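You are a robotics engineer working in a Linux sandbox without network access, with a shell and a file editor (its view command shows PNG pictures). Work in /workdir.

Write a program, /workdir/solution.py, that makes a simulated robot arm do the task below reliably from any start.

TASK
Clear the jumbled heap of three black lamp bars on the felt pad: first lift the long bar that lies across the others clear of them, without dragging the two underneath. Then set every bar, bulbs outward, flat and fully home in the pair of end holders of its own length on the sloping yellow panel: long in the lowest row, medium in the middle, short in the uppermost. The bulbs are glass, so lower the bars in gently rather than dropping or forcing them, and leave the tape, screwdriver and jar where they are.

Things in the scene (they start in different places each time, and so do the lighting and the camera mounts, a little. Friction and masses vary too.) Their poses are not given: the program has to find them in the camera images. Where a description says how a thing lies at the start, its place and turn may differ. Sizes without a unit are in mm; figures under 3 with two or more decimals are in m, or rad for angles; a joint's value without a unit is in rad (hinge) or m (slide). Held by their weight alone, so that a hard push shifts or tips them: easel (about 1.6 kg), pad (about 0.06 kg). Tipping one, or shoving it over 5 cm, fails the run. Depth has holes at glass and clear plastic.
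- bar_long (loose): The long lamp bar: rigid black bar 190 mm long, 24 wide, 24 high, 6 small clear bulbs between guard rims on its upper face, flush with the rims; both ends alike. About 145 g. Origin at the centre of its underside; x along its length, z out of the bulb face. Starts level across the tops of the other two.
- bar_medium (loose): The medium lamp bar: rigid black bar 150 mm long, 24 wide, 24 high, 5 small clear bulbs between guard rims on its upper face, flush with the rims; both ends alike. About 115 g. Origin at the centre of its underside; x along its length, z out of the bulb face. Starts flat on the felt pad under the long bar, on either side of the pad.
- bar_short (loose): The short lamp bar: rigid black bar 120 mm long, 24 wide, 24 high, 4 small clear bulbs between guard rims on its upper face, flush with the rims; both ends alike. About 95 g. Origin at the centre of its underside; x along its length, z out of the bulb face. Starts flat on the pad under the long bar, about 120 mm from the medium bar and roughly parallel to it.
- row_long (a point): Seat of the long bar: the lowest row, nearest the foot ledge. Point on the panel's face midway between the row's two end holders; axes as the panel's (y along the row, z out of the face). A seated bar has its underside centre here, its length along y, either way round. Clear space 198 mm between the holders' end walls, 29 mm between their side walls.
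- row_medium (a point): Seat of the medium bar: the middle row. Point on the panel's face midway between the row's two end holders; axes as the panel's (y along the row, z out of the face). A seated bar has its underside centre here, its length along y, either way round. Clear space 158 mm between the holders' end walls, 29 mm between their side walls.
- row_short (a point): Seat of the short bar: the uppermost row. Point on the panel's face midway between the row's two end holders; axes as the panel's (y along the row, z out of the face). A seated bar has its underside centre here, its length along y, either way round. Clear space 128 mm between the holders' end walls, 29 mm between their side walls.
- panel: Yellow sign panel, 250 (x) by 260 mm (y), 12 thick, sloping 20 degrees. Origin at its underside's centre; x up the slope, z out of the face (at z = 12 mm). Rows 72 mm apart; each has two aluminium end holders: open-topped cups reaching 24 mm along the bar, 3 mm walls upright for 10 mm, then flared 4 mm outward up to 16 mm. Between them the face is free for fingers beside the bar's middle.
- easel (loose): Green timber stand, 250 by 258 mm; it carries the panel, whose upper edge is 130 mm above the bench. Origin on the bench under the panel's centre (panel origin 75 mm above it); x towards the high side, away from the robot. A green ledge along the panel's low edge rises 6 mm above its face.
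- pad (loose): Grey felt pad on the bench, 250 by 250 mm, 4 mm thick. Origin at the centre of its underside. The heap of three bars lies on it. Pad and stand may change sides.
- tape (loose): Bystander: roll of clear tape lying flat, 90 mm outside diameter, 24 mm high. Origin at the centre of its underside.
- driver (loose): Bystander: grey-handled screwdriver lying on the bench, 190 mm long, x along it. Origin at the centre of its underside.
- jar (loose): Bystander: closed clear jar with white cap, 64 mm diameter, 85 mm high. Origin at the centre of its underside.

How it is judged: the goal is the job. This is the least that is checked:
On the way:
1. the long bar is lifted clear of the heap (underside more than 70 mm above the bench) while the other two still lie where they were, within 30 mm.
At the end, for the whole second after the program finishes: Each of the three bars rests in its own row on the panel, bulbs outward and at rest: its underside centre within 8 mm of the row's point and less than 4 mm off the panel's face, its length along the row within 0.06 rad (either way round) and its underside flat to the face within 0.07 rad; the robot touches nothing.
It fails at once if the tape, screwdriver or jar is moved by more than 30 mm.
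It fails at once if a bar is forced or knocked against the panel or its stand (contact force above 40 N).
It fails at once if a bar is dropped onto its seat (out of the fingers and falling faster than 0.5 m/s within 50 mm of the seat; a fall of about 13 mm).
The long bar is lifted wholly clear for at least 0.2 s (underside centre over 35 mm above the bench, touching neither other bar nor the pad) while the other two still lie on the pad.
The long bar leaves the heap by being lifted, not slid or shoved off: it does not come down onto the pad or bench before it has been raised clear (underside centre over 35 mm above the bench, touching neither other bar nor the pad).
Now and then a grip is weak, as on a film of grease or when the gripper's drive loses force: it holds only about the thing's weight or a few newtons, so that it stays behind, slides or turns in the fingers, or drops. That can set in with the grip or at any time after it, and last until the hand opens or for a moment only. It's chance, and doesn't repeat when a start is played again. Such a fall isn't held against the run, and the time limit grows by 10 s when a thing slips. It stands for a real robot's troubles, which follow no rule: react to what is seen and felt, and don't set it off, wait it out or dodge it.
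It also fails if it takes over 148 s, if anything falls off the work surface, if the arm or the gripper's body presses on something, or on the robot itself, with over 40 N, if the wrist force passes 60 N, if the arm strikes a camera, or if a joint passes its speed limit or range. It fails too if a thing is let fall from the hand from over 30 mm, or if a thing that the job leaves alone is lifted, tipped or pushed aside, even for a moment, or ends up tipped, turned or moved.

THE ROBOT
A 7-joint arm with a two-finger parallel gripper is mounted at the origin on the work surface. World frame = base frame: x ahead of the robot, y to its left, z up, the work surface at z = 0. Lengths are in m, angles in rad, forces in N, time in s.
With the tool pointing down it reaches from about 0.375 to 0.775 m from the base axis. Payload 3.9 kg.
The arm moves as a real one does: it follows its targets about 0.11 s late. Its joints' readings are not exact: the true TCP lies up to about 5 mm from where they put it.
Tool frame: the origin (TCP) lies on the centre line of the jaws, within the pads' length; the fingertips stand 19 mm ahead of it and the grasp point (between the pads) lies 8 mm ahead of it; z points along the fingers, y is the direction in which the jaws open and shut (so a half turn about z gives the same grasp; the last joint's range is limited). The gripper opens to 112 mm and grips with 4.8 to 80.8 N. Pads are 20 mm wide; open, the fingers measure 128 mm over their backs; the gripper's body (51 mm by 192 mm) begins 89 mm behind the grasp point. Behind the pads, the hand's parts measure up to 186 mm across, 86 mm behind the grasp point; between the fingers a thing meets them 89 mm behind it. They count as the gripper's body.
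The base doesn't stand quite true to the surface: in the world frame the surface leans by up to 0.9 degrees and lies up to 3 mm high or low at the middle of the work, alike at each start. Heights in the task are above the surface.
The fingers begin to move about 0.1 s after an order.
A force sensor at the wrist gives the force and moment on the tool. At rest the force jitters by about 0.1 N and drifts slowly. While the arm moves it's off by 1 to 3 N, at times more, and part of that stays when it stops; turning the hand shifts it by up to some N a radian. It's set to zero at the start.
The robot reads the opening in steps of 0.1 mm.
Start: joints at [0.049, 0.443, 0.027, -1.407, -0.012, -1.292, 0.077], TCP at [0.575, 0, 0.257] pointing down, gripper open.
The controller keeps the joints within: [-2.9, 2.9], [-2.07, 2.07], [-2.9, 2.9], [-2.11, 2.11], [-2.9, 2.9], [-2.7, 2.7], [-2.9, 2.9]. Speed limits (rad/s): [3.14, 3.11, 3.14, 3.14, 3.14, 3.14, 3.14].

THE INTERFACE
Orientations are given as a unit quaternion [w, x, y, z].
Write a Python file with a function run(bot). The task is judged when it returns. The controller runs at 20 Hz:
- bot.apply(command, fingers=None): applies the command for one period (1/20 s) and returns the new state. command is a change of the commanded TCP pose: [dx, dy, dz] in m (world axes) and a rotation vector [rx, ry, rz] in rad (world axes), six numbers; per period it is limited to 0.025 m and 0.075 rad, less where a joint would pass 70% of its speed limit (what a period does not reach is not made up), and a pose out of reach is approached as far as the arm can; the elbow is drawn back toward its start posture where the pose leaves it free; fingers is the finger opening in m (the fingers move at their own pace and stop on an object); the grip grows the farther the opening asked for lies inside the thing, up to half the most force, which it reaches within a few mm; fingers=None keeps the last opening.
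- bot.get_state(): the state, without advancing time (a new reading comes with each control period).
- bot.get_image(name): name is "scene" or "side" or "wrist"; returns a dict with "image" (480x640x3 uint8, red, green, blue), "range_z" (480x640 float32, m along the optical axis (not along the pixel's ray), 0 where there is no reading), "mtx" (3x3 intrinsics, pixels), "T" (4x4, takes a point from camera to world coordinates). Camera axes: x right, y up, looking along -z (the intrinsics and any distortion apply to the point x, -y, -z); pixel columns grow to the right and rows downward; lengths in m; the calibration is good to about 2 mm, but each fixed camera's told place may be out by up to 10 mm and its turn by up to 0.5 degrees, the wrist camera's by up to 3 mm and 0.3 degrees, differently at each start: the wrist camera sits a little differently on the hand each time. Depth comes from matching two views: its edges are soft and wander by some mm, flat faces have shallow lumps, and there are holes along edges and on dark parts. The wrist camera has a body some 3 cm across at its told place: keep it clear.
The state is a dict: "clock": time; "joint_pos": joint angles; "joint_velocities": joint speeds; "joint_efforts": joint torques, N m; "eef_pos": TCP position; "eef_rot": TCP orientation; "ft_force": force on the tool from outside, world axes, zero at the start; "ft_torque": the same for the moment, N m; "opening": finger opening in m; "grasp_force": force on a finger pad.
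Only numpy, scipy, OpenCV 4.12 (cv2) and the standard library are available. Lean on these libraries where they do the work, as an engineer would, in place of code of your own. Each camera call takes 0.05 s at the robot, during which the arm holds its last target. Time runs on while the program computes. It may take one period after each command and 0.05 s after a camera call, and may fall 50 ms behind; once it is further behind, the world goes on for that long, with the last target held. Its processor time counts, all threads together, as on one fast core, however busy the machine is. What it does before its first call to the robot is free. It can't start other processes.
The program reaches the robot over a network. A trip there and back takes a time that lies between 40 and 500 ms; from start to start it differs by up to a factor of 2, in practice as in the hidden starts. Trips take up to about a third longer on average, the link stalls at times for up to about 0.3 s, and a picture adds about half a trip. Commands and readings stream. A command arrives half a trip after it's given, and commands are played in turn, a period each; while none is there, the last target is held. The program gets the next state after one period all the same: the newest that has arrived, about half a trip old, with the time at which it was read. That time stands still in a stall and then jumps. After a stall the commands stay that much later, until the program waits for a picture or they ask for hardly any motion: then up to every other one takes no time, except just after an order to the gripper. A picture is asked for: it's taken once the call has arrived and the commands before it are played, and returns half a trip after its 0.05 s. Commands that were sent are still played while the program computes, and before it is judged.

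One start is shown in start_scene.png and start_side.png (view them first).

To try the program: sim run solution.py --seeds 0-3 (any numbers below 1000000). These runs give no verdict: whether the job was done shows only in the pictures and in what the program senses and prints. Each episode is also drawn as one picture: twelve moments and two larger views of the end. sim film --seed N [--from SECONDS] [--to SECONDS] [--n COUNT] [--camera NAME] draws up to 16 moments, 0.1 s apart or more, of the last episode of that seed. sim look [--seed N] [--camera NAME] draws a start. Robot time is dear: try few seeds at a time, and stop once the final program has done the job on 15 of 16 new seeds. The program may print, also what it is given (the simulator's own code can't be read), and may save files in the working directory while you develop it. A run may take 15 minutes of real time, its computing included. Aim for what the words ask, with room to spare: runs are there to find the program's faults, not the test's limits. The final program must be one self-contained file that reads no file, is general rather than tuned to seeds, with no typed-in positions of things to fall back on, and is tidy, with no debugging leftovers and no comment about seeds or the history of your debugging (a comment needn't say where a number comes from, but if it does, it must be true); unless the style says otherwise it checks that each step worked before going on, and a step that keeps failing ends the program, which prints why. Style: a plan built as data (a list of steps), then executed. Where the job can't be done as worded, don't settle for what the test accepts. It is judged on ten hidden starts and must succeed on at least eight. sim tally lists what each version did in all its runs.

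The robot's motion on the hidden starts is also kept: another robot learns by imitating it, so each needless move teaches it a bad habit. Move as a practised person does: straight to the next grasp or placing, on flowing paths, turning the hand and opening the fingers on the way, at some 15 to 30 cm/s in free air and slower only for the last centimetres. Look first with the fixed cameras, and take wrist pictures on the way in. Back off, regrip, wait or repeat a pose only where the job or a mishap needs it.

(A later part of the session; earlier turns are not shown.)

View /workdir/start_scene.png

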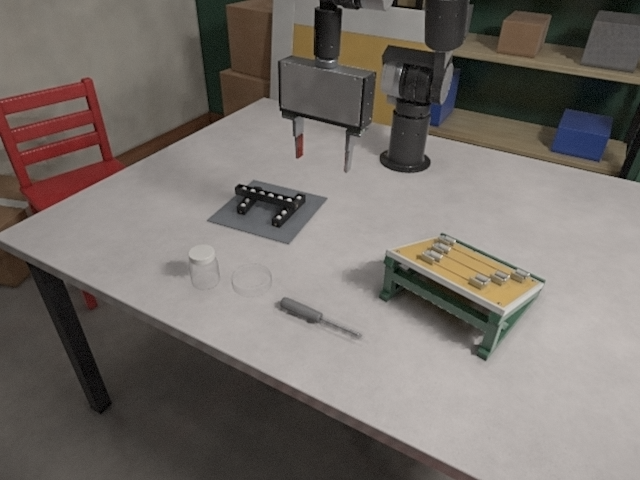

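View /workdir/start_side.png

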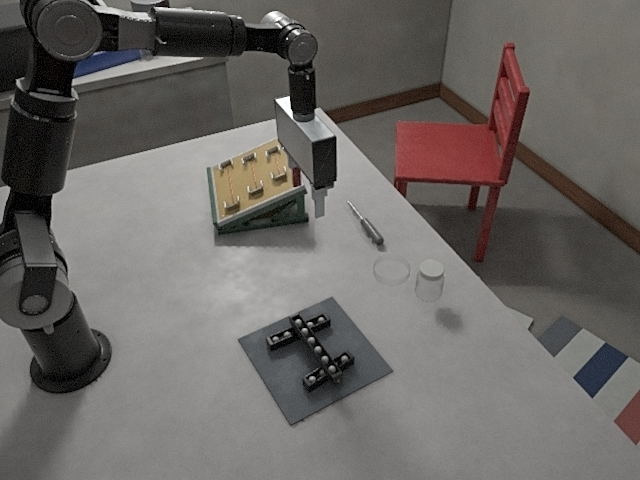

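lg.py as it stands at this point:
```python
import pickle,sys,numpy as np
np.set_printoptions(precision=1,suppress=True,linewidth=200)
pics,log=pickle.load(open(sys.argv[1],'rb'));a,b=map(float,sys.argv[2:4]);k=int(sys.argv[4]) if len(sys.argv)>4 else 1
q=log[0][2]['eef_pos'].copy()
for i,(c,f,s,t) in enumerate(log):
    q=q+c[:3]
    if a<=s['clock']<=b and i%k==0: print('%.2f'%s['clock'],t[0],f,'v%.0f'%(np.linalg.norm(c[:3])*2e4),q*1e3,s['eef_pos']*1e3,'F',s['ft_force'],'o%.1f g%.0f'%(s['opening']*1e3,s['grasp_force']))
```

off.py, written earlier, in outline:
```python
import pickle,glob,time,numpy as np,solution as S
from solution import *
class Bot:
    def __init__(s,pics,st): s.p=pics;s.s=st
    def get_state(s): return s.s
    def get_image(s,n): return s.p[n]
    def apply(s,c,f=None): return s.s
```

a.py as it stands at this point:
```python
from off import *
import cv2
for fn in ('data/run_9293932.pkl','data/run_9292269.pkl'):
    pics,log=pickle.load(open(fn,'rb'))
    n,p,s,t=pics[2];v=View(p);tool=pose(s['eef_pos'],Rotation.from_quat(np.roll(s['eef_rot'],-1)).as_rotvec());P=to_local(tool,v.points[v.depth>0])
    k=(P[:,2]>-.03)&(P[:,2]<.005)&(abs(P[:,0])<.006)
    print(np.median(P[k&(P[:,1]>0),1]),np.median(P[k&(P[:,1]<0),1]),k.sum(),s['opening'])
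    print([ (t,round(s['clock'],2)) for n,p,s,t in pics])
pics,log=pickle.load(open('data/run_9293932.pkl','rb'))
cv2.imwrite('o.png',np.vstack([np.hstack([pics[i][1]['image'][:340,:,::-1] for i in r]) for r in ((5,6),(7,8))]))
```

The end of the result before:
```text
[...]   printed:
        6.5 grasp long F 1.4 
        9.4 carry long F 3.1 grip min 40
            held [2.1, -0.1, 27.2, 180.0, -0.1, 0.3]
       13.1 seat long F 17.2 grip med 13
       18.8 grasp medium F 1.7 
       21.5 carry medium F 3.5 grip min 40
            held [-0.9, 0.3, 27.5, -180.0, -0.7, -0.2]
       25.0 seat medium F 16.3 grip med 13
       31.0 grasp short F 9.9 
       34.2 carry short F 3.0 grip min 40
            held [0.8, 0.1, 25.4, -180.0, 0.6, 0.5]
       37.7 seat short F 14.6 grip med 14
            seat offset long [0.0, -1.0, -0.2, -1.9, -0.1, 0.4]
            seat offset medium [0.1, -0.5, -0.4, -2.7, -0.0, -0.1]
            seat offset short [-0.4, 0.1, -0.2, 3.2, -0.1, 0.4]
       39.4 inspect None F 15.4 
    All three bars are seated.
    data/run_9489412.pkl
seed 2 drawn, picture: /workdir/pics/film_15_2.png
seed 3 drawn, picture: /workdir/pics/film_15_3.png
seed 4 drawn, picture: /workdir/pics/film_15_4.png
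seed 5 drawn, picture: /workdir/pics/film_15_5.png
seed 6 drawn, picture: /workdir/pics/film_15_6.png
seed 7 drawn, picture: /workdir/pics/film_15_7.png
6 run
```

```bash
cd /workdir; python3 lg.py data/run_9468696.pkl 30.8 37.4 2; cat > pp.py <<'E'
import pickle,sys,cv2,numpy as np
pics,log=pickle.load(open(sys.argv[1],'rb'));a=float(sys.argv[2]);b=float(sys.argv[3]) if len(sys.argv)>3 else 999
ims=[]
for i,(n,p,s,t) in enumerate(pics):
    if a<=s['clock']<=b:
        im=p['image'][:340 if n=='wrist' else 480,:,::-1].copy()[-340:] if n=='wrist' else p['image'][100:440,:,::-1].copy();cv2.putText(im,'%d %.1f %s'%(i,s['clock'],t),(5,15),0,.5,(0,0,255));ims.append(im)
ims=ims[:10]
if len(ims)%2: ims.append(ims[0]*0)
cv2.imwrite('o.png',np.vstack([np.hstack(ims[i:i+2]) for i in range(0,len(ims),2)]))
E
python3 pp.py data/run_9468696.pkl 28; python3 - <<'E'
import pickle,numpy as np
np.set_printoptions(precision=2,suppress=True,linewidth=200)
for f in ('9486600','9471358'):
  pics,log=pickle.load(open('/workdir/data/run_%s.pkl'%f,'rb'))
  v=np.array([s['joint_velocities'] for c,_,s,t in log]);i=abs(v).max(1).argmax();print(log[i][3],log[i][2]['clock'],v[i],log[i][2]['joint_pos'],log[i][2]['eef_pos'])
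  q=np.array([s['joint_pos'] for c,_,s,t in log]);print(q.min(0),q.max(0))
E
```

View /workdir/o.png

```text
30.83 grasp 0.018 v4 [575.3 281.1  32.1] [576.4 281.6  40.9] F [ 0.4 -0.   0.2] o46.0 g0
30.93 grasp 0.018 v4 [575.3 281.1  32.5] [576.2 281.4  36.7] F [-0.2 -0.3 -0.3] o46.0 g0
31.03 grasp 0.018 v4 [575.4 281.1  32.9] [575.9 281.3  33.7] F [ 0.3 -0.3  0.1] o46.0 g0
31.13 grasp 0.018 v4 [575.4 281.1  33.3] [575.7 281.2  32.3] F [-0.1 -0.1 -0. ] o46.0 g0
31.23 grasp 0.018 v4 [575.4 281.1  33.7] [575.7 281.1  31.7] F [-0.  -0.4  0.1] o46.0 g0
31.33 grasp 0.018 v4 [575.4 281.1  34.1] [575.4 280.9  31.3] F [ 0.2 -0.1  0.3] o38.3 g0
31.43 grasp 0.018 v4 [575.4 281.1  34.5] [575.3 280.8  30.8] F [-0.2  0.2  0.8] o26.4 g1
31.53 carry 0.018 v3 [575.4 281.1  34.8] [575.3 280.9  30.7] F [-5.5 -1.3 14.9] o23.8 g40
31.63 carry 0.018 v33 [575.4 281.1  37.1] [575.3 280.9  30.7] F [-4.7 -1.  12. ] o23.8 g40
31.73 carry 0.018 v90 [575.5 281.   44.6] [575.3 280.9  30.7] F [-3.5 -0.8  9.2] o23.8 g40
31.83 carry 0.018 v137 [575.7 280.8  57.3] [575.3 280.9  30.8] F [-2.4 -0.6  6.3] o23.8 g40
31.93 carry 0.018 v146 [575.9 279.7  71.9] [575.3 280.9  30.8] F [-1.1 -0.2  3.2] o23.8 g40
32.03 carry 0.018 v152 [575.6 273.2  85.1] [575.3 280.8  31.1] F [-0.1 -0.4 -1. ] o23.8 g40
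32.13 carry 0.018 v205 [574.5 257.7  95.7] [575.8 281.   32.8] F [ 0.3 -0.4 -1.3] o23.8 g40
32.23 carry 0.018 v251 [572.9 235.1 104.2] [575.2 280.7  36.2] F [ 0.7  0.6 -1.7] o23.8 g40
32.33 carry 0.018 v260 [571.1 210.5 112.2] [573.3 279.5  43.2] F [ 0.5  0.5 -1.8] o23.8 g40
32.43 carry 0.018 v260 [569.3 185.8 120.2] [573.5 279.3  56. ] F [ 0.5  1.  -1.4] o23.8 g40
32.53 carry 0.018 v260 [567.5 161.2 128.1] [575.2 278.8  71.7] F [0.3 0.7 0. ] o23.8 g40
32.62 carry 0.018 v259 [565.7 136.4 135.6] [577.2 274.5  85.6] F [ 0.9  1.2 -0.1] o23.8 g40
32.73 carry 0.018 v258 [563.8 111.3 141.4] [576.6 258.9  98.4] F [ 0.9  1.4 -2.1] o23.8 g40
32.83 carry 0.018 v259 [562.   85.7 145. ] [574.1 236.2 107.2] F [ 1.7  0.3 -1.8] o23.8 g40
32.93 carry 0.018 v260 [560.1  59.9 147.3] [572.5 211.5 115.5] F [ 0.3 -0.2 -1.6] o23.8 g40
33.03 carry 0.018 v260 [558.2  34.1 149.3] [570.8 186.5 123.6] F [-0.5  0.4 -1.5] o23.8 g40
33.13 carry 0.018 v260 [556.3   8.2 151.4] [569.  161.8 131.6] F [ 0.2 -1.4 -1.1] o23.8 g40
33.23 carry 0.018 v260 [554.4 -17.6 153.4] [567.2 137.  139. ] F [-0.2  1.1 -0.5] o23.8 g40
33.33 carry 0.018 v260 [552.5 -43.5 155.4] [565.5 111.9 144.9] F [-0.2  0.6  0.2] o23.8 g40
33.43 carry 0.018 v260 [550.6 -69.3 157.5] [563.6  86.3 148.7] F [-1.2 -1.3  0.6] o23.8 g40
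33.53 carry 0.018 v260 [548.7 -95.2 159.5] [561.7  60.5 151.1] F [-0.8 -0.2 -0.1] o23.8 g40
33.63 carry 0.018 v260 [ 546.8 -121.1  161.3] [559.7  34.6 153.1] F [ 0.5 -0.1 -0.7] o23.8 g40
33.73 carry 0.018 v260 [ 545.  -146.9  162.7] [557.8   8.7 155.1] F [ 0.4 -0.6 -0.5] o23.8 g40
33.83 carry 0.018 v260 [ 543.1 -172.8  163.7] [555.9 -17.3 157.1] F [-0.2 -1.3 -1. ] o23.8 g40
33.93 carry 0.018 v260 [ 541.2 -198.8  164.5] [554.1 -43.8 159.3] F [-0.3 -1.5 -0.8] o23.8 g40
34.03 carry 0.018 v257 [ 539.3 -224.6  165.3] [552.2 -70.4 161.5] F [-0.5 -0.8  1. ] o23.8 g40
34.13 carry 0.018 v220 [ 537.6 -247.8  166. ] [550.2 -96.2 163.5] F [-0.2  0.2 -0.5] o23.8 g40
34.23 carry 0.018 v130 [ 536.5 -263.2  166.5] [ 548.2 -122.   165.3] F [-0.7  0.4 -0.2] o23.8 g40
34.33 carry 0.018 v40 [ 536.  -269.1  166.7] [ 546.2 -147.9  166.7] F [-1.  -0.1 -0.4] o23.8 g40
34.43 carry 0.018 v2 [ 536.  -270.   166.7] [ 543.7 -173.7  167.4] F [-1.4 -0.1 -2.2] o23.8 g40
35.40 seat 0.0236 v6 [ 536.  -270.   166.3] [ 536.3 -269.9  167.6] F [-0.3 -0.1 -0.9] o23.8 g40
35.50 seat 0.0236 v27 [ 536.3 -270.   164.3] [ 535.9 -270.6  167.4] F [-0.2 -0.3 -1. ] o23.8 g40
35.60 seat 0.0236 v53 [ 536.8 -270.   159.6] [ 535.8 -270.9  167.4] F [-0.5 -0.3 -1. ] o23.8 g40
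35.70 seat 0.0236 v66 [ 537.6 -270.   153.3] [ 535.9 -270.7  167.3] F [-0.3 -0.3 -0.8] o23.8 g40
35.80 seat 0.0236 v64 [ 538.5 -270.1  146.8] [ 536.1 -270.3  167.3] F [-0.2 -0.1 -1.1] o23.8 g40
35.89 seat 0.0236 v52 [ 539.4 -270.1  141.4] [ 536.3 -270.   167.3] F [-0.4 -0.1 -1. ] o23.8 g40
36.00 seat 0.0236 v39 [ 540.3 -270.3  137.3] [ 536.7 -269.5  166.9] F [-0.7 -1.1 -0.8] o23.9 g14
36.10 seat 0.0236 v32 [ 541.4 -270.5  134.1] [ 537.3 -268.2  164.9] F [ 0.1  0.3 -0.9] o23.9 g13
36.20 seat 0.0236 v32 [ 542.4 -270.7  131.1] [ 537.4 -269.1  160.5] F [ 0.1 -0.5 -0.6] o23.9 g13
36.30 seat 0.0236 v30 [ 543.4 -270.9  128.3] [ 538.8 -269.4  154.5] F [-0.2 -0.  -0.6] o23.9 g13
36.40 seat 0.0236 v24 [ 544.2 -271.   125.8] [ 540.2 -270.6  148.2] F [ 0.5 -0.8 -1.2] o23.9 g13
36.50 seat 0.0236 v17 [ 544.8 -271.1  124.1] [ 542.1 -271.7  143.3] F [2.6 0.5 2.6] o23.9 g15
36.60 seat None v11 [ 545.2 -271.2  122.9] [ 543.4 -271.6  139.4] F [3.2 0.5 5.6] o24.0 g19
36.70 seat None v4 [ 545.4 -271.3  122.4] [ 544.1 -271.6  137.2] F [-4.6 -1.3 20.7] o24.1 g25
36.80 carry 0.018 v3 [ 545.3 -271.3  122.5] [ 545.2 -271.6  135.3] F [ 1.8 -1.5  4.4] o24.2 g29
36.90 carry 0.018 v33 [ 544.5 -271.4  124.6] [ 546.3 -271.4  132. ] F [-5.3  3.2 31.7] o24.3 g32
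37.00 carry None v18 [ 543.6 -271.6  126.7] [ 547.1 -272.3  130. ] F [ 2.8 -0.7 11.4] o24.4 g35
37.10 carry None v0 [ 543.5 -271.7  127.1] [ 547.6 -273.1  127.9] F [ 2.  -1.7 13.8] o24.4 g36
37.20 back_off None v13 [ 543.2 -271.7  127.9] [ 547.9 -273.4  127. ] F [-1.1 -0.7 21.2] o24.4 g36
37.30 back_off None v60 [ 541.5 -272.1  132.2] [ 548.  -273.5  126.9] F [-3.5  0.6 22.7] o24.4 g36
37.40 back_off None v117 [ 537.7 -272.9  141.8] [ 548.  -273.5  126.9] F [-1.5  0.5 18.2] o24.4 g40
('carry', 'long') 8.9417 [ 2.2   0.29 -1.55 -0.01  0.36  0.32  0.36] [ 0.71  0.21 -0.39 -2.1   0.02 -0.66 -1.12] [0.41 0.09 0.16]
[-0.37  0.18 -1.18 -2.11 -0.09 -1.29 -1.55] [ 1.57  0.83  0.14 -1.41  0.78 -0.43  2.21]
('approach', 'medium') 15.0667 [-1.25 -0.05  0.47  0.13  0.2  -0.24 -2.07] [ 0.84  0.28 -0.48 -2.08  0.03 -0.63  1.48] [0.41 0.1  0.15]
[-0.32  0.18 -0.68 -2.11 -0.47 -1.29 -0.84] [ 1.39  0.72  0.08 -1.41  0.23 -0.37  2.61]
```

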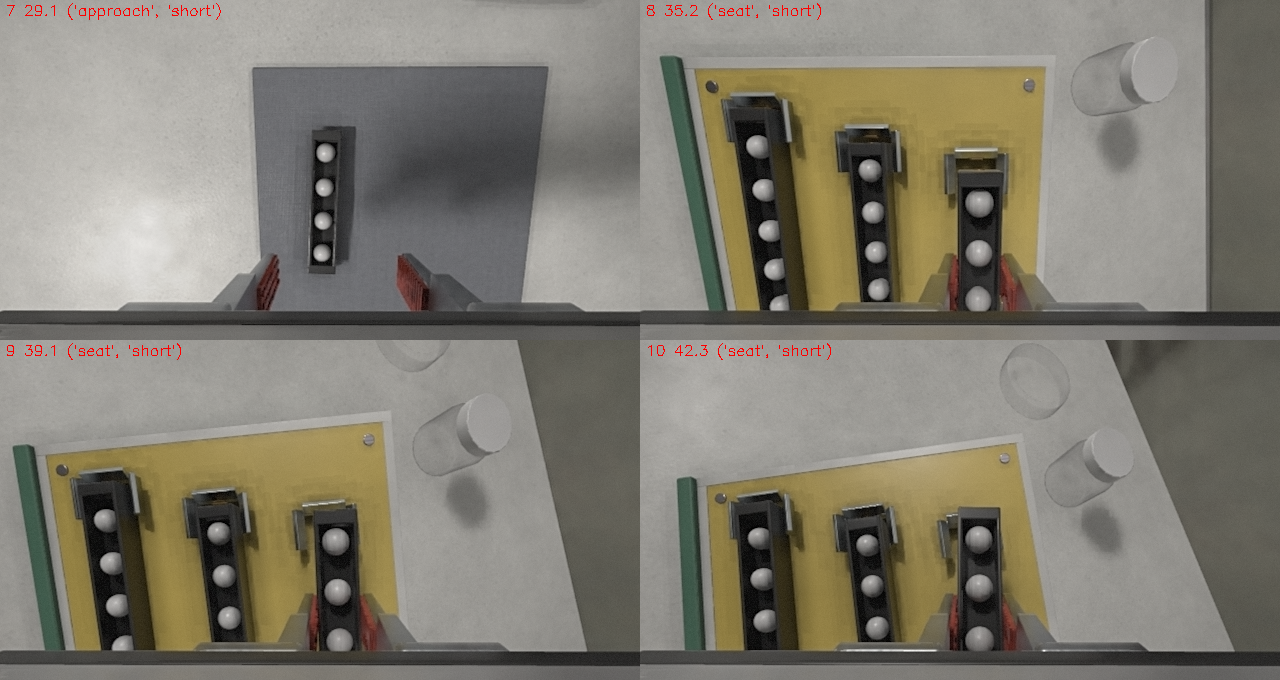

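```bash
cd /workdir; cat >> off.py <<'E'
def replay(fn):
    pics,log=pickle.load(open(fn,'rb'))
    j=Job(Bot({n:p for n,p,s,t in pics[:3]},pics[2][2]));j.survey(None);return j,pics,log
def at(j,pic):
    n,p,s,t=pic;j.bot.p[n]=p;j.bot.s=j.arm.state=s;j.arm.q=coordinates(j.arm.measured());return j.wrist_view()
E
cat > a.py <<'E'
from off import *
j,pics,log=replay('data/run_9468696.pkl');v,tool=at(j,pics[8]);j.update_panel(v);pts,dark=j.loose_points(v);print(j.mount_error)
im=np.zeros((600,1300,3),np.uint8)
for P,c in ((pts,(0,160,0)),(dark,(255,255,255))):
  for a in to_local(tool,P):
    if abs(a[1])<.017: cv2.circle(im,(int(200+a[0]*4000),int(200+a[2]*4000)),0,c)
    if a[2]<.04:cv2.circle(im,(int(850+a[0]*4000),int(200+a[1]*4000)),0,c)
cv2.imwrite('o.png',im)
import glob
Q=[];X=[]
for fn in glob.glob('data/run_94*'):
    pics,log=pickle.load(open(fn,'rb'))
    for c,f,s,t in log[::10]: Q.append(s['joint_pos']);X.append(pose(s['eef_pos'],Rotation.from_quat(np.roll(s['eef_rot'],-1)).as_rotvec()))
    q=log[0][2]['eef_pos'].copy();e=[]
    for i,(c,f,s,t) in enumerate(log[:-1]):
        q=q+c[:3]
        if t[0]=='seat' and log[i+1][3][0]!='seat': e.append(((q-s['eef_pos'])*1e3).round(1).tolist())
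    print(fn,min(s['joint_pos'][3] for c,f,s,t in log).round(2),e)
Q=np.array(Q);X=np.array(X)
def f(m):
    w=X[:,:3,3]-m[0]*X[:,:3,2];d=np.linalg.norm(w-[0,0,m[1]],axis=1);return d-np.sqrt(m[2]**2+m[3]**2+2*m[2]*m[3]*np.cos(Q[:,3]+m[4]))
r=least_squares(f,[.3,.34,.4,.41,0]);print(r.x,r.fun.std());m=r.x;print(np.sqrt(m[2]**2+m[3]**2+2*m[2]*m[3]*np.cos(-2.11+m[4])))
E
python3 a.py
```

View /workdir/o.png

```text
-0.0008018665931702855
data/run_9466839.pkl -1.9 [[-0.5, 0.2, 0.0], [-0.5, 0.1, -0.1], [-1.3, 0.3, 0.5]]
data/run_9471358.pkl -2.11 [[-0.7, 0.1, 0.4], [-0.6, 0.0, 0.2], [-0.5, 0.1, 0.1]]
data/run_9489412.pkl -1.95 [[-0.7, 0.0, 0.0], [-0.8, 0.3, 0.5], [-0.7, 0.1, -0.1]]
data/run_9463900.pkl -1.91 [[-0.7, -0.4, 0.0], [-0.6, 0.2, 0.0], [-0.6, 0.2, -0.1]]
data/run_9468696.pkl -2.1 [[-0.6, 0.2, 0.1], [-0.6, 0.2, 0.1], [0.8, 0.6, -14.2], [5.4, -1.6, -10.0]]
data/run_9486600.pkl -2.11 [[-1.1, 1.2, 0.2], [-1.1, 1.2, -0.0], [-0.9, 1.0, -0.1]]
[ 0.3595  0.2907  0.4502  0.4501 -0.0933] 0.01565089089984188
0.40706884969851553
```

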